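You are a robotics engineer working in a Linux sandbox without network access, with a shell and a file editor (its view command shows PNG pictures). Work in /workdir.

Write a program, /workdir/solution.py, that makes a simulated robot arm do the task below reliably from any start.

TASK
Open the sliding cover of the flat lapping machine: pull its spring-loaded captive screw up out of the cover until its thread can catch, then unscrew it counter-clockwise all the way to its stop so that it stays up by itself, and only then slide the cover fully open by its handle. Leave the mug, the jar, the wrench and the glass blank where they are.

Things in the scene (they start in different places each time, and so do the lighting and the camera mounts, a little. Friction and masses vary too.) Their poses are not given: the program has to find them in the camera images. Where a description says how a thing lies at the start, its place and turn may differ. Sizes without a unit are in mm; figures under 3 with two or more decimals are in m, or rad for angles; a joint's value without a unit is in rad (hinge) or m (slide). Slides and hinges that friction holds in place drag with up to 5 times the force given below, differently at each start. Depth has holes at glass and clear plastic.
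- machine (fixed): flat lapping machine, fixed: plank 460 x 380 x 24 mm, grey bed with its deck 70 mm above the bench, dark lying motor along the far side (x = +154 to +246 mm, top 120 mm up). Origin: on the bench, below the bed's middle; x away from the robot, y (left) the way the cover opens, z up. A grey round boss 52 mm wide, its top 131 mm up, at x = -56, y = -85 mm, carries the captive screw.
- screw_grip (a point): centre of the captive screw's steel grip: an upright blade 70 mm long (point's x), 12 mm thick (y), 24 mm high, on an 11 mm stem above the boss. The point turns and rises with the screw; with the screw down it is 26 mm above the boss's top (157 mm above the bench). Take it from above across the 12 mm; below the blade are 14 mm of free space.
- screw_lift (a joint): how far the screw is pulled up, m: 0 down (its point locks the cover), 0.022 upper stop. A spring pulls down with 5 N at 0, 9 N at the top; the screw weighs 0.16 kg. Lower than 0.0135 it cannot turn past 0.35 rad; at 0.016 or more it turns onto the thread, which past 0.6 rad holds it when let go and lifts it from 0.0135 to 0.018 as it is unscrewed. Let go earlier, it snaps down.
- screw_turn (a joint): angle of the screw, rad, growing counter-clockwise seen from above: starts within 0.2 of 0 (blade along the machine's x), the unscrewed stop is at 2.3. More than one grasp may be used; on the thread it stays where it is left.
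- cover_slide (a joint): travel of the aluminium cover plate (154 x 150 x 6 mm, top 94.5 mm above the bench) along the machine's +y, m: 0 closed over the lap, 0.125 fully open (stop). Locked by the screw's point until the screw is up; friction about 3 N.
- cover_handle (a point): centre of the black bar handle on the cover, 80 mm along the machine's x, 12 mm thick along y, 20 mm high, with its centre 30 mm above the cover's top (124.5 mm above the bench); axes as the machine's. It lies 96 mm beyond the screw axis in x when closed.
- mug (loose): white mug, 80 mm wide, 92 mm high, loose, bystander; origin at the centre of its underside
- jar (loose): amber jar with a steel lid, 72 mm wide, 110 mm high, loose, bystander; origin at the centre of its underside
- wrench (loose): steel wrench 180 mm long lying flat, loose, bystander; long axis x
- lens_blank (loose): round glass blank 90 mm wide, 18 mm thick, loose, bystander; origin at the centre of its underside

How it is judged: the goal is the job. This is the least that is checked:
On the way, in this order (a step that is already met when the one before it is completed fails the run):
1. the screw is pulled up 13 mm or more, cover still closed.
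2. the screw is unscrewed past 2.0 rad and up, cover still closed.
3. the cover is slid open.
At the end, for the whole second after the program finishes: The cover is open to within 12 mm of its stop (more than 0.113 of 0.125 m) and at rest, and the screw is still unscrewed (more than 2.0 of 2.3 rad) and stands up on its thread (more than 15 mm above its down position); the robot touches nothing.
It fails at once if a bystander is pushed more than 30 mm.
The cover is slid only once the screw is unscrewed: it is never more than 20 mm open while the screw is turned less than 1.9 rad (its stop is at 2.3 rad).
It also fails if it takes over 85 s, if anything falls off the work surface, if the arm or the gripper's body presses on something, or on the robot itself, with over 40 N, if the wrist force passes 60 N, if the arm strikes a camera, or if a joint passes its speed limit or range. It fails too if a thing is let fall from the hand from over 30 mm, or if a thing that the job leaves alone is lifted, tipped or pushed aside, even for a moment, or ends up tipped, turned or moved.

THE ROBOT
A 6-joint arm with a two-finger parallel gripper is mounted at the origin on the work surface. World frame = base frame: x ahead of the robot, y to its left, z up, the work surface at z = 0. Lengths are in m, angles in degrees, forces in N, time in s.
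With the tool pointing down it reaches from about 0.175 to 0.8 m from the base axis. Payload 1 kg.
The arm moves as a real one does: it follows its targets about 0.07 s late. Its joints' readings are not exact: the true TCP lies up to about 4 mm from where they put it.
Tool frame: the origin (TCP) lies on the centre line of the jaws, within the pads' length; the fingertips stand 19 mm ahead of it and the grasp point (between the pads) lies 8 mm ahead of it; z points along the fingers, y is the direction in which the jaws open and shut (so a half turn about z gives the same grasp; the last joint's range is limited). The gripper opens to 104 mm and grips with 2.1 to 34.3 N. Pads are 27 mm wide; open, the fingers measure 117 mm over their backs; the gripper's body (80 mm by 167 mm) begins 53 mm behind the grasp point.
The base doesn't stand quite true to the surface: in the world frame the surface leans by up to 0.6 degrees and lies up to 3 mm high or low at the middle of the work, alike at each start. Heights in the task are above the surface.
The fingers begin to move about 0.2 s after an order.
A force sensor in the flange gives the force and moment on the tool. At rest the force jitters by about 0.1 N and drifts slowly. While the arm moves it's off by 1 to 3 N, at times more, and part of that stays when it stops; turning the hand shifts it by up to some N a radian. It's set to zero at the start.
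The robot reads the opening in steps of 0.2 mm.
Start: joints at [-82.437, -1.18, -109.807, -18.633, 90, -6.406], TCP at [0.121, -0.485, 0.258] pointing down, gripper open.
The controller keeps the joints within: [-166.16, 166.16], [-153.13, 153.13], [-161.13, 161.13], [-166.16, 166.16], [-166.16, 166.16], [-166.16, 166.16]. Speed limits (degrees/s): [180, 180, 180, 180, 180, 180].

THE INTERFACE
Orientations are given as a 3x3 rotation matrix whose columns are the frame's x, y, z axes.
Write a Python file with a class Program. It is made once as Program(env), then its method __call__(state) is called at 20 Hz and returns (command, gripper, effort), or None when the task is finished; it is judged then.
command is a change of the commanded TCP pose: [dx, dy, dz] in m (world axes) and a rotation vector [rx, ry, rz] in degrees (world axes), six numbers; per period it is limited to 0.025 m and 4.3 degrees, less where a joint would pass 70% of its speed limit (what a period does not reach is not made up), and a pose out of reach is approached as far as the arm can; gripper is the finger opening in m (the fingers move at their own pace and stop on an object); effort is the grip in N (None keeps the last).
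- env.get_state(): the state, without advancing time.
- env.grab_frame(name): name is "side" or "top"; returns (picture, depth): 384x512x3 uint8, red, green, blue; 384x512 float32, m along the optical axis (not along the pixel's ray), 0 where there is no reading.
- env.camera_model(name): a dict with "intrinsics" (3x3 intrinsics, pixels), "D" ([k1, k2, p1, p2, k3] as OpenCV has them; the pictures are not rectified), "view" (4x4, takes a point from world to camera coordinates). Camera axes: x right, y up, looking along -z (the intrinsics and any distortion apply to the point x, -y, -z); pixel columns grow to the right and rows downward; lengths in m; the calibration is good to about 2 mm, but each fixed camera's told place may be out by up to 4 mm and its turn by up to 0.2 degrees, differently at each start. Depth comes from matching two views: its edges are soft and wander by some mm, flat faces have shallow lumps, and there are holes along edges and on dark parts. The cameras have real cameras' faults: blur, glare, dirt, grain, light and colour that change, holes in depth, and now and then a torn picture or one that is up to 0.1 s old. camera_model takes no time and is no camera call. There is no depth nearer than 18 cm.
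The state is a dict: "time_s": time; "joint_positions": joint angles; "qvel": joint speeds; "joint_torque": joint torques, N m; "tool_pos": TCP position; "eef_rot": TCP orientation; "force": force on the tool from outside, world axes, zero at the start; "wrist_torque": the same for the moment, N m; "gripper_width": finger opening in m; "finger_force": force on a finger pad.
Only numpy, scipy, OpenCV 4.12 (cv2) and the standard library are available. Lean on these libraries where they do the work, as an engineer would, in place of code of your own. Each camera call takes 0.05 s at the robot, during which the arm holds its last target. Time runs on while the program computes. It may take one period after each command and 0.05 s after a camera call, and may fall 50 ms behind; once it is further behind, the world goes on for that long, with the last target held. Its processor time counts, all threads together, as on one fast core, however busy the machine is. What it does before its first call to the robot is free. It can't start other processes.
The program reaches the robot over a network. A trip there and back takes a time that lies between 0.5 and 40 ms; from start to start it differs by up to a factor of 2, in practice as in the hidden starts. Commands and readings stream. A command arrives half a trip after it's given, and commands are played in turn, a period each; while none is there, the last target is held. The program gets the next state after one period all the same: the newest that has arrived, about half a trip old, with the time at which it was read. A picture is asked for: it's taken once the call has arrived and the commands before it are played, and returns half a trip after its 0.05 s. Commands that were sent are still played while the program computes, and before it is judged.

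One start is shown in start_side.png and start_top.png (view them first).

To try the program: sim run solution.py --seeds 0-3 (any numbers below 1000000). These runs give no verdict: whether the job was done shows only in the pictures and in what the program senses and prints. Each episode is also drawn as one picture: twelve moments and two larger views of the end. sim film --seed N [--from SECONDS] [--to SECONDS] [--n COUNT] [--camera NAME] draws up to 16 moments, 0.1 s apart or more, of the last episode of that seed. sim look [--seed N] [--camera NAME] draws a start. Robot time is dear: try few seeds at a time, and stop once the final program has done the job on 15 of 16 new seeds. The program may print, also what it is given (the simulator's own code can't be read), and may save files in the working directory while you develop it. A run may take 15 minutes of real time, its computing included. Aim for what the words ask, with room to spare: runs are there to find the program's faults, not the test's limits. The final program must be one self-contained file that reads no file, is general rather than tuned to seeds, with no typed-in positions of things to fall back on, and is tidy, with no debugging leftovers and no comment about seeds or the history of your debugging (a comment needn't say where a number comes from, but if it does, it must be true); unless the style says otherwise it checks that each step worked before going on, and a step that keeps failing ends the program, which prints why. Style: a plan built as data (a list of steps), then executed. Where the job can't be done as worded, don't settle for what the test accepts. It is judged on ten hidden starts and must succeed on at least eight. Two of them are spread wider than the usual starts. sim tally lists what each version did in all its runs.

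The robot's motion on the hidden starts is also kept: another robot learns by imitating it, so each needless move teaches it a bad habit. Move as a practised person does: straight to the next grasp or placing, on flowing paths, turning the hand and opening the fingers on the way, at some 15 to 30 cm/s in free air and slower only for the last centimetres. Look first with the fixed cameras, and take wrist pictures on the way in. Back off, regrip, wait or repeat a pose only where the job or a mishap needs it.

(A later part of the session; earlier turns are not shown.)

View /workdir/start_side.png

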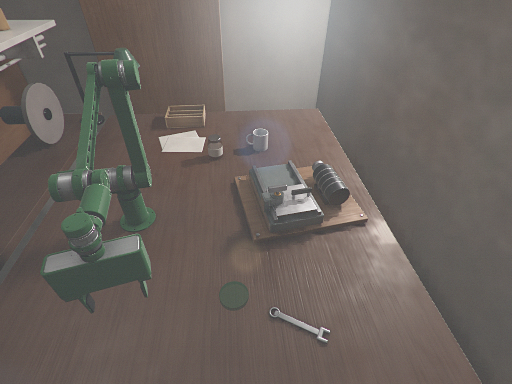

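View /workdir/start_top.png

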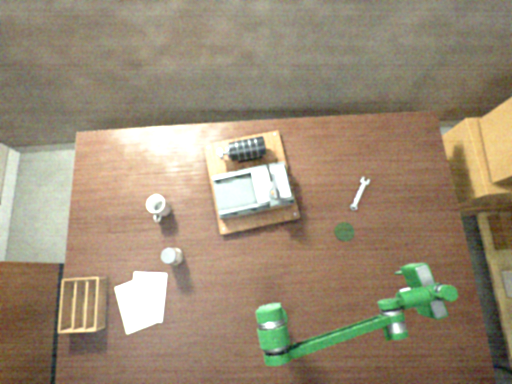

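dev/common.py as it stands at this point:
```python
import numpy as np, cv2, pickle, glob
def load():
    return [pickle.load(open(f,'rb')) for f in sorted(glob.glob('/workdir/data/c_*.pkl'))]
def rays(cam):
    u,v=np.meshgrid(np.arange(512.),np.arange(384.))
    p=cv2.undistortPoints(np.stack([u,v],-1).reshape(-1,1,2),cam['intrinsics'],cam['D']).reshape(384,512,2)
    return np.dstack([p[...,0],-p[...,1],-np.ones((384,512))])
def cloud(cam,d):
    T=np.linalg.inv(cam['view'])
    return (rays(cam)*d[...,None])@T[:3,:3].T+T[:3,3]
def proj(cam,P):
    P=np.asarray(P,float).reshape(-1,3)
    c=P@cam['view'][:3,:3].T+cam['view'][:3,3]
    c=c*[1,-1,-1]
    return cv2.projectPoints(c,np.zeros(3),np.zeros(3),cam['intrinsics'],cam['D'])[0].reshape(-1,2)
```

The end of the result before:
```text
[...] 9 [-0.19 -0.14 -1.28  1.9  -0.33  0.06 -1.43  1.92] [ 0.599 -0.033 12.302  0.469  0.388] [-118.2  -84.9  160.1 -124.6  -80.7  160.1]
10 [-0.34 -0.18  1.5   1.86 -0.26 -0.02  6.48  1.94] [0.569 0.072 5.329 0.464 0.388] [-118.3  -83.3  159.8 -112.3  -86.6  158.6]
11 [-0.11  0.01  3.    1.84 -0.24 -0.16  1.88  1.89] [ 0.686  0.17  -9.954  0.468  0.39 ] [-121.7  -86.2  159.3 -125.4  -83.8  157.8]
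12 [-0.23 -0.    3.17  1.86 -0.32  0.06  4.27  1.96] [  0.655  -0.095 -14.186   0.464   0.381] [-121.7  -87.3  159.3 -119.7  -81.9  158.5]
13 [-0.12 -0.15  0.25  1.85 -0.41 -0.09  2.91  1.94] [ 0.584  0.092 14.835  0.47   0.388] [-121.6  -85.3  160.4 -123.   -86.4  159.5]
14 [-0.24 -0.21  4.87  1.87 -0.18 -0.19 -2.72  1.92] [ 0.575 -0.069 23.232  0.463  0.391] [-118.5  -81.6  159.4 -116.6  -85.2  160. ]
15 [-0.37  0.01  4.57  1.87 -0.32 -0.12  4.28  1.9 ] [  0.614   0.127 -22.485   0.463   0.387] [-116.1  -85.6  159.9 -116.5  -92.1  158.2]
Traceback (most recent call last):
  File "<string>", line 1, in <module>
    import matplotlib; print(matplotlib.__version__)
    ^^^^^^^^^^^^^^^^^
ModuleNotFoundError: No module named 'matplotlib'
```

```bash
cd /workdir/dev; cat > v4.py <<'E'
from common import *
from scipy.stats import binned_statistic_2d as b2
np.set_printoptions(linewidth=220,suppress=True)
agg=pickle.load(open('agg.pkl','rb'))
o=[]
for n in ('top','side'):
    P=np.vstack(agg[n])*1000; P[:,0]+=64
    H=b2(P[:,0],P[:,1],P[:,2],'median',bins=[np.arange(-200,330,2),np.arange(-220,221,2)]).statistic
    cm=cv2.applyColorMap(np.clip(np.nan_to_num(H)/175*255,0,255).astype(np.uint8),cv2.COLORMAP_TURBO); cm[np.isnan(H)]=0
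    im=cv2.resize(cm[::-1,::-1],None,fx=4,fy=4,interpolation=cv2.INTER_NEAREST)
    for x in range(-150,301,50):
        cv2.line(im,(0,int((328-x)*2)),(880,int((328-x)*2)),(255,255,255),1); cv2.putText(im,str(x),(2,int((328-x)*2)),0,0.5,(255,255,255))
    for y in range(-200,201,50):
        cv2.line(im,(int((220-y)*2),0),(int((220-y)*2),1100),(255,255,255),1); cv2.putText(im,str(y),(int((220-y)*2),12),0,0.5,(255,255,255))
    o.append(im)
    def prof(ax,lo,hi,a,b):
        m=(P[:,1-ax]>lo)&(P[:,1-ax]<hi)
        print(n,'xy'[ax],lo,hi,' '.join('%d:%.0f'%(t,np.median(P[m&(abs(P[:,ax]-t)<2),2])) for t in range(a,b,4) if (m&(abs(P[:,ax]-t)<2)).any()))
    prof(0,20,60,-180,310); prof(0,-90,-80,-130,130); prof(0,-140,-120,-120,120);prof(1,0,30,-200,200); prof(1,190,210,-200,200); prof(1,-100,-85,-200,200); prof(1,78,88,-200,200)
cv2.imwrite('../pics/agg.png',np.hstack(o))
E
python3 v4.py
```

View /workdir/pics/agg.png

```text
top x 20 60 -180:-0 -176:0 -172:3 -168:14 -164:21 -160:23 -156:24 -152:24 -148:24 -144:24 -140:24 -136:24 -132:24 -128:24 -124:24 -120:24 -116:24 -112:24 -108:25 -104:37 -100:61 -96:69 -92:71 -88:78 -84:85 -80:86 -76:83 -72:77 -68:73 -64:71 -60:70 -56:69 -52:70 -48:70 -44:70 -40:70 -36:70 -32:70 -28:70 -24:70 -20:70 -16:70 -12:70 -8:70 -4:70 0:70 4:70 8:70 12:70 16:70 20:70 24:70 28:70 32:70 36:70 40:70 44:70 48:70 52:70 56:70 60:70 64:70 68:70 72:71 76:75 80:83 84:86 88:85 92:83 96:77 100:71 104:66 108:58 112:49 116:43 120:36 124:31 128:25 132:25 136:24 140:24 144:24 148:24 152:25 156:63 160:77 164:94 168:104 172:108 176:111 180:113 184:116 188:117 192:118 196:119 200:119 204:119 208:119 212:118 216:117 220:115 224:113 228:109 232:105 236:99 240:94 244:88 248:82 252:73 256:69 260:61 264:54 268:48 272:40 276:37 280:31 284:25 288:21 292:17 296:13 300:8 304:4 308:2
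top x -90 -80 -130:23 -126:24 -122:24 -118:23 -114:23 -110:74 -106:84 -102:125 -98:127 -94:127 -90:128 -86:136 -82:153 -78:160 -74:162 -70:162 -66:162 -62:164 -58:164 -54:164 -50:164 -46:162 -42:162 -38:160 -34:162 -30:158 -26:158 -22:148 -18:142 -14:134 -10:116 -6:111 -2:107 2:105 6:114 10:122 14:126 18:127 22:128 26:127 30:126 34:127 38:129 42:127 46:129 50:128 54:129 58:127 62:129 66:127 70:127 74:126 78:122 82:116 86:109 90:97 94:96 98:80 102:67 106:62 110:55 114:52 118:41 122:32 126:30
top x -140 -120 -120:23 -116:23 -112:24 -108:26 -104:39 -100:61 -96:69 -92:72 -88:79 -84:85 -80:88 -76:90 -72:93 -68:94 -64:94 -60:94 -56:94 -52:93 -48:94 -44:93 -40:94 -36:94 -32:94 -28:94 -24:94 -20:95 -16:94 -12:94 -8:95 -4:94 0:95 4:94 8:94 12:94 16:94 20:94 24:95 28:94 32:94 36:94 40:94 44:95 48:94 52:95 56:94 60:94 64:95 68:94 72:94 76:93 80:91 84:90 88:87 92:83 96:78 100:69 104:66 108:59 112:53 116:39
top y 0 30 -200:1 -196:5 -192:13 -188:22 -184:27 -180:40 -176:53 -172:62 -168:70 -164:76 -160:85 -156:91 -152:93 -148:94 -144:94 -140:94 -136:95 -132:94 -128:94 -124:94 -120:94 -116:94 -112:94 -108:94 -104:95 -100:96 -96:99 -92:111 -88:122 -84:125 -80:115 -76:99 -72:95 -68:94 -64:94 -60:95 -56:94 -52:94 -48:95 -44:95 -40:94 -36:94 -32:94 -28:94 -24:95 -20:94 -16:93 -12:88 -8:78 -4:73 0:70 4:70 8:70 12:70 16:70 20:69 24:69 28:70 32:70 36:70 40:70 44:70 48:70 52:70 56:70 60:69 64:70 68:70 72:70 76:70 80:70 84:70 88:70 92:70 96:70 100:70 104:70 108:70 112:70 116:70 120:70 124:70 128:70 132:70 136:70 140:70 144:70 148:70 152:70 156:70 160:70 164:69 168:67 172:62 176:54 180:42 184:29 188:21 192:12 196:6
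top y 190 210 -200:1 -196:5 -192:13 -188:18 -184:23 -180:23 -176:23 -172:23 -168:23 -164:23 -160:23 -156:23 -152:23 -148:23 -144:23 -140:23 -136:24 -132:23 -128:23 -124:24 -120:24 -116:26 -112:29 -108:34 -104:42 -100:92 -96:108 -92:117 -88:119 -84:119 -80:119 -76:119 -72:120 -68:120 -64:120 -60:120 -56:120 -52:120 -48:120 -44:119 -40:119 -36:119 -32:119 -28:120 -24:119 -20:119 -16:119 -12:119 -8:119 -4:119 0:120 4:121 8:120 12:120 16:119 20:119 24:119 28:119 32:119 36:119 40:119 44:119 48:119 52:119 56:119 60:119 64:117 68:114 72:108 76:102 80:93 84:76 88:68 92:41 96:41 100:42 104:65 108:87 112:98 116:97 120:89 124:76 128:56 132:34 136:25 140:25 144:25 148:24 152:23 156:24 160:24 164:25 168:24 172:24 176:25 180:24 184:22 188:17 192:11 196:5
top y -100 -85 -200:2 -196:5 -192:12 -188:20 -184:25 -180:33 -176:50 -172:60 -168:69 -164:69 -160:71 -156:70 -152:72 -148:72 -144:71 -140:71 -136:71 -132:72 -128:71 -124:74 -120:75 -116:81 -112:94 -108:116 -104:124 -100:127 -96:126 -92:128 -88:128 -84:128 -80:127 -76:127 -72:127 -68:126 -64:121 -60:103 -56:83 -52:75 -48:73 -44:72 -40:71 -36:72 -32:72 -28:72 -24:71 -20:71 -16:71 -12:72 -8:71 -4:71 0:71 4:71 8:72 12:71 16:71 20:72 24:72 28:71 32:71 36:72 40:71 44:71 48:71 52:72 56:72 60:70 64:71 68:72 72:72 76:71 80:72 84:72 88:74 92:72 96:71 100:72 104:73 108:72 112:72 116:72 120:72 124:72 128:72 132:70 136:71 140:72 144:71 148:71 152:72 156:71 160:72 164:71 168:68 172:60 176:46 180:35 184:23 188:18 192:9 196:4
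top y 78 88 -200:-1 -196:4 -192:11 -188:19 -184:26 -180:33 -176:50 -172:64 -168:78 -164:85 -160:89 -156:90 -152:90 -148:90 -144:91 -140:90 -136:90 -132:89 -128:90 -124:91 -120:90 -116:90 -112:89 -108:90 -104:90 -100:93 -96:95 -92:105 -88:113 -84:115 -80:108 -76:93 -72:91 -68:91 -64:90 -60:90 -56:91 -52:90 -48:90 -44:89 -40:90 -36:91 -32:90 -28:89 -24:90 -20:90 -16:91 -12:88 -8:87 -4:86 0:85 4:84 8:85 12:85 16:84 20:85 24:86 28:85 32:84 36:84 40:85 44:85 48:85 52:85 56:85 60:86 64:85 68:85 72:85 76:86 80:86 84:84 88:86 92:86 96:86 100:85 104:85 108:85 112:85 116:85 120:84 124:84 128:85 132:86 136:86 140:86 144:85 148:85 152:84 156:86 160:84 164:83 168:77 172:66 176:54 180:37 184:25 188:19 192:10 196:5
side x 20 60 -180:2 -176:6 -172:9 -168:16 -164:22 -160:24 -156:24 -152:25 -148:25 -144:25 -140:24 -136:25 -132:25 -128:25 -124:24 -120:24 -116:24 -112:26 -108:36 -104:47 -100:66 -96:69 -92:75 -88:84 -84:83 -80:85 -76:83 -72:79 -68:73 -64:71 -60:71 -56:71 -52:70 -48:71 -44:71 -40:71 -36:70 -32:70 -28:70 -24:71 -20:71 -16:71 -12:71 -8:71 -4:71 0:71 4:71 8:71 12:70 16:70 20:71 24:70 28:70 32:70 36:70 40:70 44:70 48:70 52:70 56:70 60:69 64:71 68:71 72:74 76:79 80:81 84:84 88:84 92:81 96:75 100:66 104:55 108:50 112:34 116:27 120:26 124:26 128:25 132:27 136:26 140:25 144:25 148:35 152:47 156:72 160:81 164:93 168:103 172:108 176:112 180:113 184:116 188:117 192:118 196:119 200:119 204:119 208:119 212:118 216:115 220:113 224:111 228:107 232:105 236:99 240:92 244:88 248:81 252:30 256:51 260:33 264:33 268:26 272:25 276:24 280:23 284:21 288:19 292:15 296:7 300:3 304:0 308:1
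side x -90 -80 -130:24 -126:24 -122:23 -118:25 -114:49 -110:87 -106:71 -102:119 -98:127 -94:127 -90:129 -86:147 -82:141 -78:149 -74:150 -70:147 -66:146 -62:149 -58:147 -54:152 -50:149 -46:148 -42:144 -38:140 -34:136 -30:133 -26:127 -22:97 -18:96 -14:95 -10:95 -6:94 -2:96 2:108 6:109 10:114 14:112 18:114 22:116 26:112 30:114 34:112 38:111 42:115 46:112 50:111 54:116 58:111 62:106 66:109 70:109 74:108 78:107 82:93 86:91 90:83 94:73 98:70 102:64 106:65 110:43 114:33 118:27 122:25 126:24
side x -140 -120 -120:25 -116:25 -112:30 -108:37 -104:53 -100:64 -96:69 -92:74 -88:82 -84:87 -80:89 -76:90 -72:93 -68:94 -64:94 -60:94 -56:94 -52:94 -48:94 -44:94 -40:94 -36:94 -32:95 -28:95 -24:95 -20:94 -16:94 -12:94 -8:94 -4:94 0:94 4:94 8:95 12:94 16:95 20:95 24:95 28:95 32:95 36:95 40:95 44:94 48:95 52:94 56:94 60:94 64:94 68:93 72:93 76:92 80:89 84:88 88:84 92:81 96:75 100:71 104:61 108:57 112:36 116:27
side y 0 30 -200:0 -196:2 -192:7 -188:15 -184:23 -180:34 -176:45 -172:53 -168:65 -164:69 -160:71 -156:82 -152:88 -148:88 -144:94 -140:95 -136:95 -132:95 -128:95 -124:95 -120:95 -116:95 -112:94 -108:95 -104:95 -100:94 -96:96 -92:109 -88:116 -84:111 -80:105 -76:102 -72:104 -68:102 -64:101 -60:109 -56:105 -52:104 -48:97 -44:101 -40:99 -36:98 -32:97 -28:94 -24:94 -20:93 -16:92 -12:94 -8:90 -4:87 0:88 4:84 8:79 12:81 16:77 20:74 24:71 28:71 32:71 36:71 40:70 44:71 48:70 52:70 56:70 60:70 64:70 68:70 72:70 76:70 80:69 84:69 88:70 92:69 96:69 100:69 104:69 108:69 112:69 116:69 120:69 124:70 128:70 132:70 136:69 140:69 144:69 148:69 152:69 156:68 160:67 164:67 168:65 172:63 176:62 180:58 184:56 188:54 192:50 196:48
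side y 190 210 -200:0 -196:2 -192:11 -188:17 -184:20 -180:23 -176:24 -172:24 -168:24 -164:24 -160:24 -156:24 -152:24 -148:24 -144:24 -140:24 -136:24 -132:23 -128:24 -124:24 -120:24 -116:24 -112:25 -108:42 -104:61 -100:71 -96:72 -92:89 -88:118 -84:118 -80:119 -76:119 -72:118 -68:119 -64:119 -60:119 -56:120 -52:120 -48:119 -44:120 -40:119 -36:120 -32:119 -28:119 -24:120 -20:120 -16:120 -12:120 -8:119 -4:119 0:119 4:119 8:119 12:118 16:119 20:119 24:119 28:120 32:118 36:119 40:119 44:118 48:118 52:119 56:117 60:117 64:116 68:114 72:110 76:108 80:105 84:103 88:103 92:99 96:97 100:94 104:95 108:92 112:95 116:95 120:90 124:90 128:89 132:46 136:70 140:63 144:42 148:38 152:30 156:34 160:28 164:29 168:28 172:25 176:23 180:24 184:24 188:23 192:22 196:16
side y -100 -85 -200:-0 -196:1 -192:10 -188:16 -184:24 -180:30 -176:47 -172:56 -168:67 -164:72 -160:73 -156:75 -152:74 -148:75 -144:72 -140:73 -136:73 -132:73 -128:74 -124:73 -120:78 -116:83 -112:89 -108:99 -104:113 -100:126 -96:126 -92:127 -88:127 -84:129 -80:128 -76:129 -72:126 -68:125 -64:124 -60:120 -56:119 -52:115 -48:110 -44:101 -40:104 -36:100 -32:97 -28:93 -24:76 -20:75 -16:78 -12:77 -8:77 -4:76 0:78 4:75 8:74 12:72 16:77 20:74 24:73 28:74 32:75 36:73 40:75 44:73 48:78 52:71 56:75 60:71 64:73 68:73 72:73 76:72 80:76 84:70 88:77 92:75 96:71 100:72 104:74 108:75 112:76 116:80 120:73 124:74 128:72 132:72 136:75 140:74 144:76 148:72 152:70 156:70 160:71 164:67 168:69 172:65 176:60 180:55 184:59 188:52 192:53 196:42
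side y 78 88 -200:0 -196:2 -192:7 -188:16 -184:23 -180:28 -176:45 -172:52 -168:67 -164:78 -160:84 -156:86 -152:88 -148:87 -144:89 -140:87 -136:88 -132:88 -128:88 -124:88 -120:89 -116:86 -112:87 -108:87 -104:87 -100:87 -96:90 -92:90 -88:92 -84:93 -80:97 -76:90 -72:97 -68:92 -64:90 -60:95 -56:94 -52:90 -48:94 -44:99 -40:96 -36:93 -32:92 -28:91 -24:90 -20:89 -16:91 -12:87 -8:88 -4:88 0:87 4:86 8:83 12:84 16:84 20:84 24:83 28:83 32:83 36:85 40:83 44:84 48:84 52:84 56:83 60:86 64:83 68:84 72:84 76:84 80:84 84:81 88:84 92:81 96:83 100:82 104:83 108:84 112:84 116:83 120:79 124:82 128:83 132:81 136:83 140:83 144:84 148:81 152:83 156:83 160:79 164:79 168:73 172:77 176:76 180:64 184:60 188:61 196:67
```

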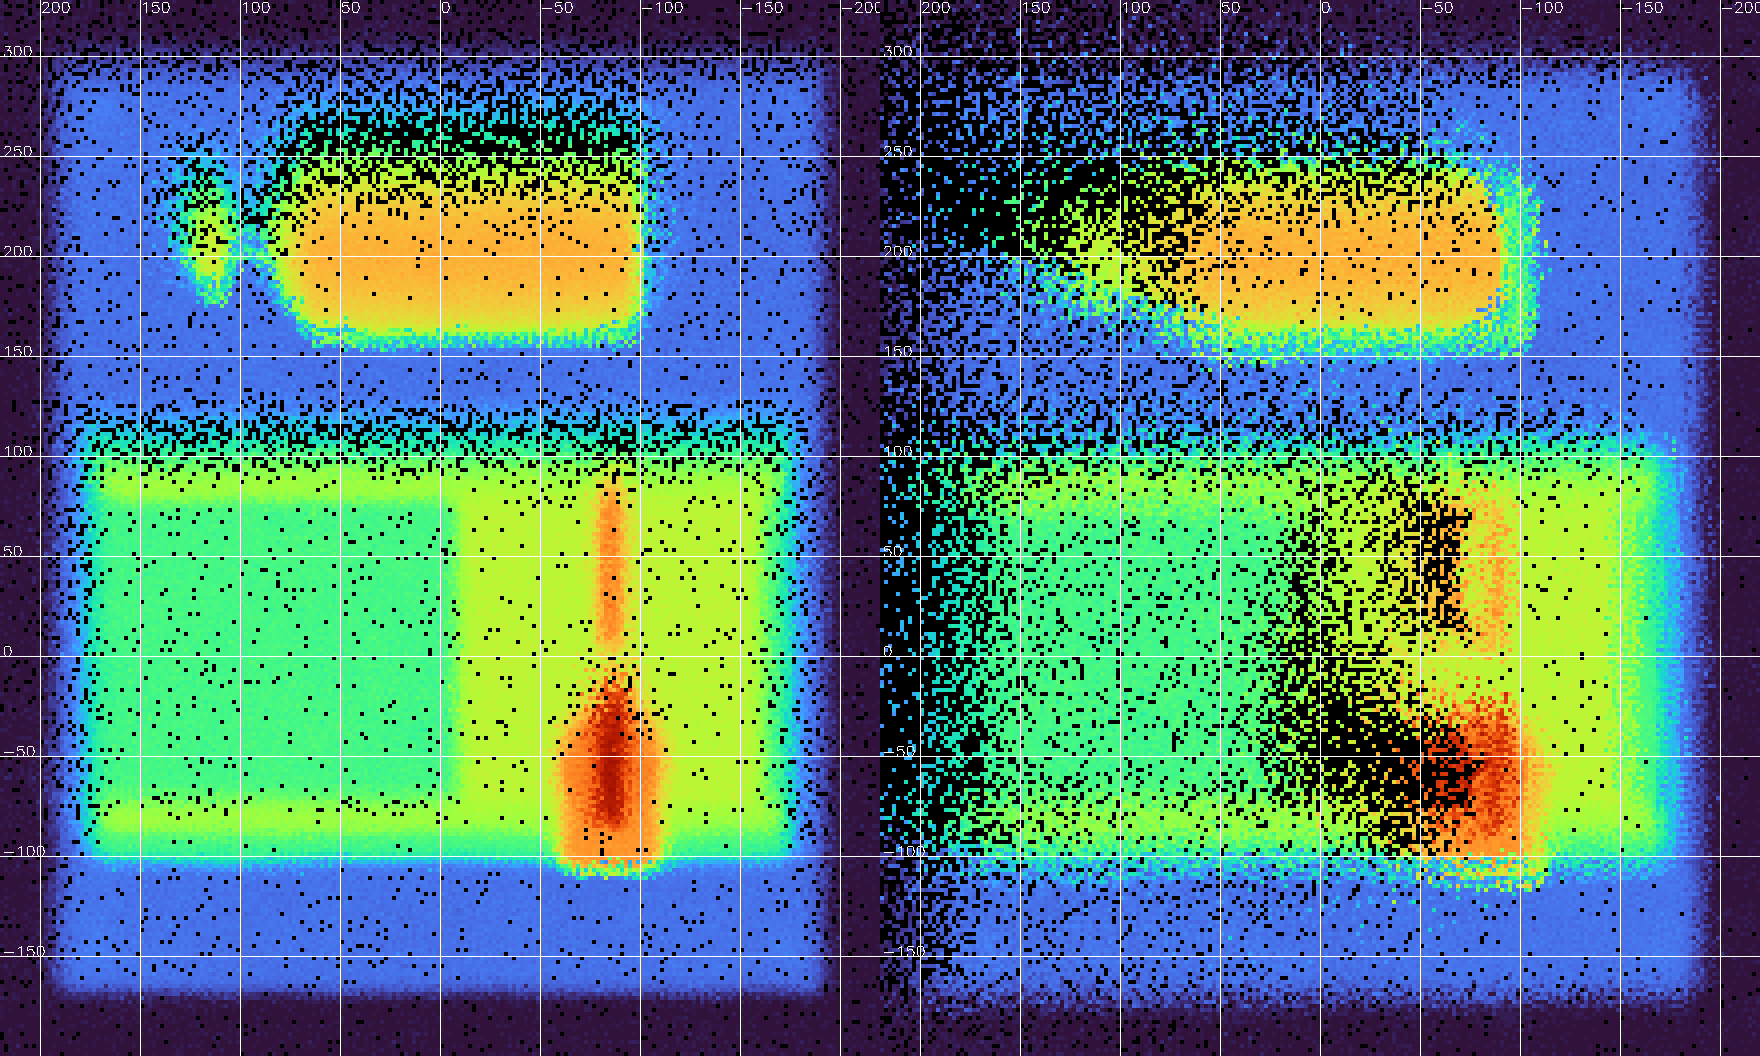

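```bash
cd /workdir/dev; cat > per.py <<'E'
import numpy as np, cv2
from scipy import ndimage, optimize
from scipy.spatial.transform import Rotation

SCREW_AXIS=np.array([-0.056,-0.085])
BOXES = 1e-3*np.array([
    [-166, 294, -190, 190, 0, 24],
    [-102, 102, -176, 176, 0, 70],
    [-90, -75, -168, 168, 0, 86],
    [75, 90, -168, 168, 0, 86],
    [-77, 77, -160, -10, 88.5, 94.5],
    [0, 80, -91, -79, 114.5, 134.5],
    [-105, -56, -109, -61, 60, 127],
])
def rot2(a):
    return np.array([[np.cos(a),-np.sin(a)],[np.sin(a),np.cos(a)]])
def solid(d):
    return np.linalg.norm(np.maximum(d,0),axis=-1)+np.minimum(d.max(-1),0)
def sdf(p,B=BOXES):
    c=(B[:,::2]+B[:,1::2])/2; h=(B[:,1::2]-B[:,::2])/2
    box=solid(abs(p[:,None]-c)-h).min(1)
    motor=solid(np.c_[np.hypot(p[:,0]-0.2,p[:,2]-0.074)-0.046,abs(p[:,1]+0.0125)-0.0875])
    boss=solid(np.c_[np.hypot(*(p[:,:2]-SCREW_AXIS).T)-0.026,abs(p[:,2]-0.116)-0.015])
    return np.minimum(box,np.minimum(motor,boss))
def tom(P,x):
    return np.c_[(P[:,:2]-x[:2])@rot2(x[2]),P[:,2]]
E
cat > v5.py <<'E'
from common import *
from per import *
import time
np.set_printoptions(linewidth=220,suppress=True)
D=load(); res=[]; agg={'top':[],'side':[]}
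for i,d in enumerate(D):
    Q={}
    for n in ('top','side'):
        cam=d['cam'][n]
        ds=np.array([f[1] for f in d['fr'][n][:3]])
        dm=np.ma.median(np.ma.masked_equal(ds,0),0).filled(0)
        P=cloud(cam,dm)[dm>0]
        P=P[(P[:,0]>0.1)&(P[:,0]<1.05)&(abs(P[:,1])<0.5)&(P[:,2]<0.2)&(P[:,2]>-0.03)]
        A=np.c_[P[:,0]-0.5,P[:,1],np.ones(len(P))]; c=np.zeros(3)
        for t in (0.015,0.008,0.005,0.005):
            m=abs(P[:,2]-A@c)<t; c=np.linalg.lstsq(A[m],P[m,2],rcond=None)[0]
        P[:,2]-=A@c
        Q[n]=P
    P=Q['top']
    g=np.zeros((220,220),np.uint8); ij=((P[:,:2]-[0,-0.55])/0.005).astype(int); m=(P[:,2]>0.015)
    g[ij[m,0],ij[m,1]]=1; g=cv2.morphologyEx(g,cv2.MORPH_CLOSE,np.ones((3,3)))
    l,k=ndimage.label(g); b=np.argmax(np.bincount(l.ravel())[1:])+1
    S=P[m&(l[ij[:,0],ij[:,1]]==b)]
    (cx,cy),(w,h),a=cv2.minAreaRect(S[:,:2].astype(np.float32))
    if w<h: a+=90
    a=np.radians((a+90)%180-90)
    x0=np.r_[np.array([cx,cy])-rot2(a)@[0.064,0],a]
    r=[]
    for n in Q:
        P=Q[n]; M=tom(P,x0); P=P[(abs(M[:,0]-0.064)<0.245)&(abs(M[:,1])<0.205)&(P[:,2]>0.008)&(P[:,2]<0.14)]
        t=time.process_time()
        f=optimize.least_squares(lambda x:sdf(tom(P,x)),x0,loss='cauchy',f_scale=0.003,x_scale=[1,1,5],xtol=1e-4)
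        t=time.process_time()-t
        M=tom(Q[n],f.x); agg[n].append(M)
        B=M[(M[:,2]>0.148)&(np.hypot(*(M[:,:2]-SCREW_AXIS).T)<0.045)]
        ax=np.linalg.svd(B[:,:2]-B[:,:2].mean(0),full_matrices=False)[2][0]
        H=M[(M[:,2]>0.115)&(abs(M[:,0]-0.045)<0.05)&(abs(M[:,1]+0.085)<0.02)]
        r.append(np.r_[1000*(f.x[:2]+rot2(f.x[2])@SCREW_AXIS),np.degrees(f.x[2]),np.degrees(np.arctan(ax[1]/ax[0])),1000*(B[:,:2].mean(0)-SCREW_AXIS),1000*H[:,:2].mean(0),len(B),np.mean(abs(f.fun)<0.005),t*1000])
    print(i,np.round(r[0],1),np.round(r[1],1)); res.append(r)
res=np.array(res); print((res[:,1]-res[:,0]).mean(0).round(2),(res[:,1]-res[:,0]).std(0).round(2)); print(res.mean(0).round(2),res.std(0).round(2))
pickle.dump(agg,open('agg2.pkl','wb'))
E
OMP_NUM_THREADS=1 python3 v5.py
```

```text
0 [551.8 -16.7  -2.   -7.5   4.5   1.4  37.7 -83.8  46.    0.9 222.9] [554.3 -22.2  -2.3  -1.1  -0.7  -2.1  41.8 -86.1  89.    0.9 250. ]
1 [552.8 -25.8  12.7   9.7  -0.4   0.5  39.5 -83.9  46.    0.9 237.8] [546.3 -29.   13.   10.9   1.8  -4.8  36.6 -87.8  78.    0.9 181.6]
2 [557.3  61.8 -14.9   6.3  -1.1   1.2  37.6 -85.7  44.    0.9 241.1] [557.7  65.  -14.6   1.9  -3.   -1.7  39.9 -86.8  68.    0.9 163.9]
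3 [501.8   4.8 -30.3   0.   -1.3  -1.7  36.7 -85.8  52.    0.9 136.6] [498.5   4.9 -30.2   5.1   5.5  -1.5  41.3 -86.2  80.    0.9 219.8]
4 [534.7  39.5  17.4 -13.5  -2.3   1.4  33.5 -84.9  45.    0.9 213.3] [533.   39.8  17.6  -8.2   2.9  -3.5  37.  -85.5  69.    0.9 125.5]
5 [498.8 -12.5 -12.3  -8.2  -3.4   0.2  37.2 -86.6  46.    0.9 227.8] [498.1 -10.6 -12.4 -12.3   2.4  -1.4  41.8 -86.5  82.    0.9 151.7]
6 [ 565.7 -198.8    3.9   12.4   -0.6   -1.4   35.4  -84.8   57.     0.9  124.2] [ 567.6 -194.6    3.7   16.4   -0.3   -3.1   40.7  -86.3  107.     0.9  160.3]
7 [551.3  80.9   3.5  -4.1  -0.   -1.7  39.2 -87.6  49.    0.9 231.1] [549.1  82.4   3.1  -0.4  -2.1  -1.5  42.1 -85.8  64.    0.9 158. ]
8 [536.4 -31.2  15.1  11.2  -2.    2.3  36.1 -84.1  53.    0.9 223.9] [533.8 -33.4  15.   10.4   2.3  -2.1  35.9 -86.6  81.    0.9 142.5]
9 [ 503.3 -142.2   13.     3.4   -1.6    0.8   41.7  -84.    53.     0.9  210.7] [ 493.7 -137.1   13.     6.4    1.    -2.7   36.2  -85.5   89.     0.9  202. ]
10 [459.5 -21.5   5.4  -8.6  -0.2  -0.8  41.3 -85.4  42.    0.9 235.3] [464.8 -22.9   5.4 -12.2  -0.1  -2.3  39.4 -85.8  89.    0.9 140.7]
11 [552.8 107.3 -10.4  -0.7  -1.6  -1.9  41.3 -86.3  50.    0.9 164.9] [548.7 108.5  -9.9 -10.    0.    0.3  37.5 -87.4  75.    0.9 149.6]
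12 [ 518.  -148.7  -14.2    2.    -1.9   -2.    40.1  -83.4   45.     0.9  117.7] [ 518.  -141.9  -14.1    3.7    0.9   -2.6   40.3  -87.    96.     0.9  165.7]
13 [490.6 -20.5  15.3 -11.1  -2.3   0.1  42.1 -84.4  53.    0.9 190.5] [482.9 -20.6  15.1  -4.6   2.9  -2.   40.9 -87.   85.    0.9 149.9]
14 [ 500.  -192.4   23.6    0.6    0.7    2.4   40.7  -84.8   48.     0.9  184.1] [ 498.3 -192.5   23.4    3.3    1.4   -2.3   36.1  -88.7  111.     0.9  144.7]
15 [474.8  93.6 -22.3  -3.7  -0.4  -1.3  40.2 -87.8  44.    0.9 163.4] [473.6  88.4 -22.6   2.3  -1.5  -3.9  41.9 -87.6  78.    0.9 159.9]
[ -1.94   0.41  -0.01   1.49   1.72  -2.29   0.58  -1.46  35.5   -0.01 -28.7 ] [ 3.71  3.36  0.25  4.51  3.2   2.05  3.46  1.56 12.07  0.01 53.12]
[[521.84 -26.39   0.21  -0.75  -0.88  -0.02  38.76 -85.21  48.31   0.9  195.33]
 [519.9  -25.98   0.2    0.74   0.84  -2.31  39.34 -86.67  83.81   0.89 166.63]] [[31.71 94.51 15.44  7.73  1.72  1.49  2.45  1.3   4.13  0.01 40.78]
 [31.9  93.14 15.39  8.22  2.09  1.14  2.3   0.87 12.6   0.01 31.27]]
```

```bash
cd /workdir; cat > solution.py <<'E'
"""Open the lapping machine's cover: pull up and unscrew the captive screw, then slide the cover.

The machine is found by fitting a solid model to the depth of both fixed cameras. The few
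millimetres of error that remain are taken up by letting the hand give way to the wrist force.
Units: m, rad, N, s.
"""
from collections import deque
from dataclasses import dataclass

import cv2
import numpy as np
from scipy import ndimage, optimize
from scipy.spatial.transform import Rotation

PERIOD = 0.05
UP = np.array([0.0, 0.0, 1.0])

# The machine, in its own frame.
SCREW_GRIP = np.array([-0.056, -0.085, 0.157])
COVER_HANDLE = np.array([0.040, -0.085, 0.1245])
BAR_THICKNESS = 0.012
SCREW_PLAY = 0.2
SCREW_STOP = 2.3
THREAD_TOP = 0.018
COVER_STOP = 0.125
BOXES = 1e-3 * np.array([        # x from, to, y from, to, z from, to
    [-166, 294, -190, 190, 0, 24],       # plank
    [-102, 102, -176, 176, 0, 70],       # bed
    [-90, -75, -168, 168, 0, 86],        # near rail
    [75, 90, -168, 168, 0, 86],          # far rail
    [-77, 77, -160, -10, 88.5, 94.5],    # closed cover
    [0, 80, -91, -79, 114.5, 134.5],     # its handle
    [-105, -56, -109, -61, 60, 127],     # bracket of the boss
])
BOX_CENTRES = (BOXES[:, 1::2] + BOXES[:, ::2]) / 2
BOX_HALVES = (BOXES[:, 1::2] - BOXES[:, ::2]) / 2

# The robot and its manner of moving.
GRASP_AHEAD = 0.008
WRIST_RANGE = np.radians(166.16)
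OPENING = 0.044
GRIP_FORCE = 30.0
TRAVEL_SPEED = 0.28
TURN_SPEED = np.radians(78)
GIVE = 0.0006                    # m/s of giving way per N
FORCE_DEADBAND = 1.5


class StepFailed(Exception):
    """A step did not do what it should; the message says what was sensed."""


# ---------------------------------------------------------------------------- perception

@dataclass
class Machine:
    origin: np.ndarray
    axes: np.ndarray
    yaw: float
    screw_angle: float

    def world(self, point):
        return self.origin + self.axes @ point


def about_z(angle):
    return Rotation.from_rotvec(angle * UP).as_matrix()


class Camera:
    def __init__(self, env, name):
        self.env, self.name = env, name
        model = env.camera_model(name)
        pixels = np.mgrid[:384, :512][::-1].reshape(2, -1).T.astype(float)
        xy = cv2.undistortPoints(pixels[:, None], model["intrinsics"], model["D"])[:, 0]
        pose = np.linalg.inv(model["view"])
        self.centre = pose[:3, 3]
        self.rays = np.c_[xy[:, 0], -xy[:, 1], -np.ones(len(xy))] @ pose[:3, :3].T

    def cloud(self):
        """World points just above the bench within the arm's reach, from the median of three frames."""
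        a, b, c = (self.env.grab_frame(self.name)[1].ravel() for _ in range(3))
        depth = np.maximum(np.minimum(a, b), np.minimum(np.maximum(a, b), c))
        points = self.centre + self.rays * depth[:, None]
        x, y, z = points.T
        return points[(depth > 0) & (x > 0.15) & (x < 1.1) & (abs(y) < 0.6) & (z > -0.03) & (z < 0.22)]


def level(points):
    """Fit the bench, z = a x + b y + c; return (a, b, c) and the points with heights above it."""
    basis = np.c_[points[:, :2], np.ones(len(points))]
    plane = np.zeros(3)
    for band in (0.015, 0.008, 0.005):
        near = abs(points[:, 2] - basis @ plane) < band
        plane = np.linalg.lstsq(basis[near], points[near, 2], rcond=None)[0]
    return plane, points - np.outer(basis @ plane, UP)


def in_machine_frame(points, pose):
    return (points - [pose[0], pose[1], 0]) @ about_z(pose[2])


def distance_to_machine(p):
    """Signed distance of machine-frame points to the model: the boxes, the motor and the boss."""
    def solid(*excess):
        outside = np.sqrt(sum(np.maximum(e, 0) ** 2 for e in excess))
        return outside + np.minimum(np.maximum.reduce(excess), 0)

    x, y, z = p.T
    boxes = solid(*(abs(p[:, i] - BOX_CENTRES[:, i, None]) - BOX_HALVES[:, i, None] for i in range(3)))
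    motor = solid(np.hypot(x - 0.200, z - 0.074) - 0.046, abs(y + 0.0125) - 0.0875)
    boss = solid(np.hypot(x - SCREW_GRIP[0], y - SCREW_GRIP[1]) - 0.026, abs(z - 0.116) - 0.015)
    return np.minimum.reduce([boxes.min(axis=0), motor, boss])


def rough_pose(points):
    """(x, y, yaw) from the rectangle round the largest raised patch, which is the plank."""
    raised = points[(points[:, 2] > 0.015) & (points[:, 2] < 0.14)]
    if len(raised) < 1000:
        raise StepFailed("nothing of the machine's size stands on the bench")
    cells = tuple(((raised[:, :2] - raised[:, :2].min(axis=0)) / 0.008).astype(int).T)
    grid = np.zeros([c.max() + 1 for c in cells], bool)
    grid[cells] = True
    labels = ndimage.label(grid)[0][cells]
    patch = raised[labels == np.bincount(labels).argmax()]
    centre, _, angle = cv2.minAreaRect(patch[:, :2].astype(np.float32))
    yaws = np.radians((angle + 90 * np.arange(4) + 180) % 360 - 180)
    poses = [np.r_[centre - (about_z(yaw) @ BOX_CENTRES[0])[:2], yaw] for yaw in yaws]
    return min(poses, key=lambda pose: abs(distance_to_machine(in_machine_frame(patch[::10], pose))).mean())


def fit_pose(points, pose):
    """Refine (x, y, yaw); also return the share of the points that lie on the model."""
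    local = in_machine_frame(points, pose)
    on_plank = (abs(local - BOX_CENTRES[0])[:, :2] < BOX_HALVES[0, :2] + 0.015).all(axis=1)
    points = points[on_plank & (points[:, 2] > 0.008) & (points[:, 2] < 0.14)][::2]
    if len(points) < 500:
        return pose, 0.0
    fit = optimize.least_squares(lambda q: distance_to_machine(in_machine_frame(points, q)), pose,
                                 loss="cauchy", f_scale=0.003, x_scale=[1, 1, 5], xtol=1e-4)
    return fit.x, np.mean(abs(fit.fun) < 0.005)


def blade_points(points, pose):
    """The screw blade's points seen from above, about their own middle."""
    local = in_machine_frame(points, pose) - SCREW_GRIP
    blade = local[(np.hypot(local[:, 0], local[:, 1]) < 0.045) & (abs(local[:, 2] - 0.008) < 0.017), :2]
    return blade - blade.mean(axis=0) if len(blade) else blade


def find_machine(cameras):
    """Fit each camera on its own, as each has its own calibration error, and average the good fits."""
    views = [level(camera.cloud()) for camera in cameras]
    guess = rough_pose(np.vstack([points for _, points in views]))
    good = []
    for plane, points in views:
        pose, share = fit_pose(points, guess)
        if share > 0.7:
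            good.append((plane, pose, blade_points(points, pose)))
    if not good:
        raise StepFailed("the machine's model fits neither camera's depth")
    planes, poses, blades = zip(*good)
    blade = np.vstack(blades)
    if len(blade) < 15:
        raise StepFailed("the screw's blade is not to be seen on its boss")
    along = np.linalg.svd(blade, full_matrices=False)[2][0]
    plane, (x, y, yaw) = np.mean(planes, axis=0), np.mean(poses, axis=0)
    lean = Rotation.from_rotvec([plane[1], -plane[0], 0]).as_matrix()
    return Machine(origin=np.array([x, y, plane @ [x, y, 1]]), axes=about_z(yaw), yaw=yaw,
                   screw_angle=np.clip(np.arctan(along[1] / along[0]), -SCREW_PLAY, SCREW_PLAY))


# ---------------------------------------------------------------------------- motion

def hand_down(yaw):
    return Rotation.from_euler("xz", [np.pi, yaw])


def stroke(t, start, cruise, ramp):
    """Share done at time t of a stroke that takes cruise + ramp, speeding up and slowing down smoothly."""
    def ramped(u):
        v = np.clip(u, 0, ramp)
        return v / 2 - ramp / (2 * np.pi) * np.sin(np.pi * v / ramp) + max(u - ramp, 0)

    return (ramped(t - start) - ramped(t - start - cruise)) / cruise


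class Program:
    def __init__(self, env):
        self.cameras = [Camera(env, name) for name in ("top", "side")]
        self.commands = self.run()

    def __call__(self, state):
        self.state = state
        return next(self.commands, None)

    @property
    def tcp(self):
        return np.array(self.state["tool_pos"])

    @property
    def force(self):
        return self.state["force"] - self.force_zero

    def send(self, shift=(0, 0, 0), turn=0.0, tilt=(0, 0, 0)):
        self.pos = self.pos + shift
        self.yaw += turn
        return np.r_[shift, np.degrees(turn * UP + tilt)], self.opening, GRIP_FORCE

    def give(self, axes=(1, 1, 0)):
        f = self.force * axes
        size = np.linalg.norm(f)
        return f * max(0, 1 - FORCE_DEADBAND / max(size, 1e-9)) * GIVE * PERIOD

    def reach(self, goal, yaw, over):
        start, turn = self.pos.copy(), yaw - self.yaw
        across = (goal - start) * [1, 1, 0]
        rise, drop = over - start[2], over - goal[2]
        t0 = 0.4 if rise > 0.005 else 0
        cruise = max(np.linalg.norm(across) / TRAVEL_SPEED, abs(turn) / TURN_SPEED, 0.5)
        t1 = t0 + cruise + 0.5
        y0 = self.yaw
        for t in np.arange(PERIOD, t1 + 0.55, PERIOD):
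            s = stroke(t, t0, cruise, 0.5)
            p = start + s * across + UP * (rise * stroke(t, 0, 0.3, 0.3) - drop * stroke(t, t1 - 0.5, 0.5, 0.5))
            yield self.send(p - self.pos, y0 + s * turn - self.yaw)

    def run(self):
        s = self.state
        self.pos = self.tcp
        self.yaw = np.arctan2(s["eef_rot"][1, 0], s["eef_rot"][0, 0])
        self.force_zero = np.zeros(3)
        self.opening = OPENING
        self.phase = "look"
        m = self.machine = find_machine(self.cameras)
        print(m)
        g = m.world(SCREW_GRIP) + GRASP_AHEAD * UP
        a = np.arctan2(g[1], g[0]) - np.radians(6) - m.yaw
        yaw = m.yaw + m.screw_angle - (np.pi if a < np.radians(-30) else 0)
        self.phase = "reach"
        yield from self.reach(g, yaw, self.pos[2])
        self.phase = "settle"
        for _ in range(10):
            yield self.send()
        print("err", self.tcp - g, (Rotation.from_matrix(self.state["eef_rot"]) * hand_down(yaw).inv()).as_rotvec(degrees=True))
        e = g - self.tcp
        r = (hand_down(yaw) * Rotation.from_matrix(self.state["eef_rot"]).inv()).as_rotvec()
        for _ in range(5):
            yield self.send(e / 5, 0, r / 5)
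        for _ in range(8):
            yield self.send()
        self.force_zero = self.state["force"].copy()
        self.phase = "grip"
        self.opening = 0.0
        for _ in range(25):
            yield self.send(self.give())
        self.phase = "pull"
        z0 = self.tcp[2]
        for _ in range(40):
            dz = np.clip(0.15 * (z0 + 0.0195 - self.tcp[2]), -0.0015, 0.0015)
            yield self.send(self.give() + dz * UP)
        self.phase = "turn"
        total = SCREW_STOP - m.screw_angle - 0.1
        y0 = self.yaw
        for t in np.arange(PERIOD, 2.9, PERIOD):
            yield self.send(self.give(), y0 + total * stroke(t, 0, 2.3, 0.5) - self.yaw)
        self.phase = "creep"
        tz = self.state["wrist_torque"][2]
        for _ in range(25):
            if self.state["wrist_torque"][2] - tz < -0.4:
                break
            yield self.send(self.give(), 0.008)
        for _ in range(6):
            yield self.send(self.give())
        self.phase = "lower"
        for _ in range(20):
            if self.force[2] > 0:
                break
            yield self.send(self.give() - 0.0003 * UP)
        self.phase = "release"
        self.opening = OPENING
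        for _ in range(16):
            yield self.send()
        self.phase = "reach2"
        off = self.pos - self.tcp
        h = m.world(COVER_HANDLE) + GRASP_AHEAD * UP + (self.tcp - g) * [1, 1, 0]
        yield from self.reach(h + off, m.yaw, self.pos[2] + 0.035)
        for _ in range(8):
            yield self.send()
        self.force_zero = self.state["force"].copy()
        self.phase = "grip2"
        self.opening = 0.0
        for _ in range(20):
            yield self.send(self.give())
        self.phase = "slide"
        d = m.axes[:, 1]
        last = 0
        def side():
            v = self.give((1, 1, 1))
            f = self.force - d * (self.force @ d)
            size = np.linalg.norm(f)
            return f * max(0, 1 - FORCE_DEADBAND / max(size, 1e-9)) * GIVE * PERIOD
        for t in np.arange(PERIOD, 1.6, PERIOD):
            u = 0.118 * stroke(t, 0, 1.1, 0.5)
            yield self.send(side() + d * (u - last))
            last = u
        self.phase = "creep2"
        for _ in range(30):
            if self.force @ d < -22:
                break
            yield self.send(side() + d * 0.0007)
        self.phase = "release2"
        self.opening = OPENING
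        for _ in range(16):
            yield self.send()
        self.phase = "leave"
        for _ in range(15):
            yield self.send(0.004 * UP)
E
cat > dev/tail.py <<'E'


_Base = Program
class Program(_Base):
    def __init__(self, env):
        super().__init__(env); self._log=[]; self._env=env
    def __call__(self, state):
        import pickle, time, sys
        out = super().__call__(state)
        fr=self.commands.gi_frame; g=self.commands; name=getattr(self,'phase',None)
        if name is None:
            name='end'
            if g.gi_yieldfrom is not None:
                g=g.gi_yieldfrom; name=g.__name__
                if name=='attempt' and g.gi_yieldfrom is not None: name=g.gi_yieldfrom.__name__
        self._log.append((name, dict(state), out, np.array(getattr(self,'pos',np.zeros(3))), getattr(self,'yaw',0), np.array(getattr(self,'force_zero',np.zeros(3)))))
        if out is None or len(self._log)%20==0:
            if not hasattr(self,'_id'): self._id='%.3f_%.3f'%tuple(self.machine.origin[:2]) if getattr(self,'machine',None) else 'none'; print('log',self._id)
            m=getattr(self,'machine',None)
            pickle.dump((self._log, m and dict(vars(m))), open('/workdir/logs/%s.pkl'%self._id,'wb'))
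        return out
E
cat > dev/show.py <<'E'
import sys,pickle,numpy as np
from scipy.spatial.transform import Rotation as R
log,m=pickle.load(open('/workdir/logs/%s.pkl'%sys.argv[1],'rb'))
a=float(sys.argv[2]) if len(sys.argv)>2 else 0; b=float(sys.argv[3]) if len(sys.argv)>3 else 1e9; k=int(sys.argv[4]) if len(sys.argv)>4 else 1
print('t phase | tcp in machine frame | cmd-tcp | yaw-m.yaw cmdyaw-yaw tiltx tilty| F(machine) | T | w ff j6')
for n,s,o,p,y,fz in log[::k]:
    if not a<=s['time_s']<=b: continue
    r=s['eef_rot']; yw=np.arctan2(r[1,0],r[0,0]); A=m['axes']
    f=lambda v,w='%6.1f':' '.join(w%x for x in v)
    print('%5.2f %-8s'%(s['time_s'],n[:8]),f((s['tool_pos']-m['origin'])@A*1e3),'|',f((p-s['tool_pos'])@A*1e3,'%5.1f'),'|',f(np.degrees([(yw-m['yaw']+np.pi)%(2*np.pi)-np.pi,(y-yw+np.pi)%(2*np.pi)-np.pi])),f(np.degrees(r[:2,2]),'%4.1f'),'|',f((s['force']-fz)@A,'%5.1f'),'|',f(s['wrist_torque']@A,'%5.2f'),'|',f([s['gripper_width']*1e3,s['finger_force'],s['joint_positions'][5]],'%4.1f'))
E
mkdir -p logs; cat solution.py dev/tail.py > dev/logged.py; sim run dev/logged.py --seeds 0; ls logs pics
```

```text
seed 0: ran (24.17 s)
  peaks (forces smoothed over 0.04 s; joint_speed as a share of its limit): {'wrist_N': 26.48, 'joint_speed': 0.45}
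  printed:
    Machine(origin=array([0.58522984, 0.06775875, 0.00287273]), axes=array([[ 0.97475046, -0.22329699,  0.        ],
           [ 0.22329699,  0.97475046,  0.        ],
           [ 0.        ,  0.        ,  1.        ]]), yaw=np.float64(0.2251955564425566), screw_angle=np.float64(0.161959526874457))
    log 0.585_0.068
    err [ 0.00128603 -0.00190859  0.00356983] [ 0.05405028 -0.02813683  0.09845763]
seed 0 drawn, picture: /workdir/pics/film_17_0.png
1 run
logs:
0.585_0.068.pkl

pics:
agg.png
all.png
film_17_0.png
v0.png
v1.png
```

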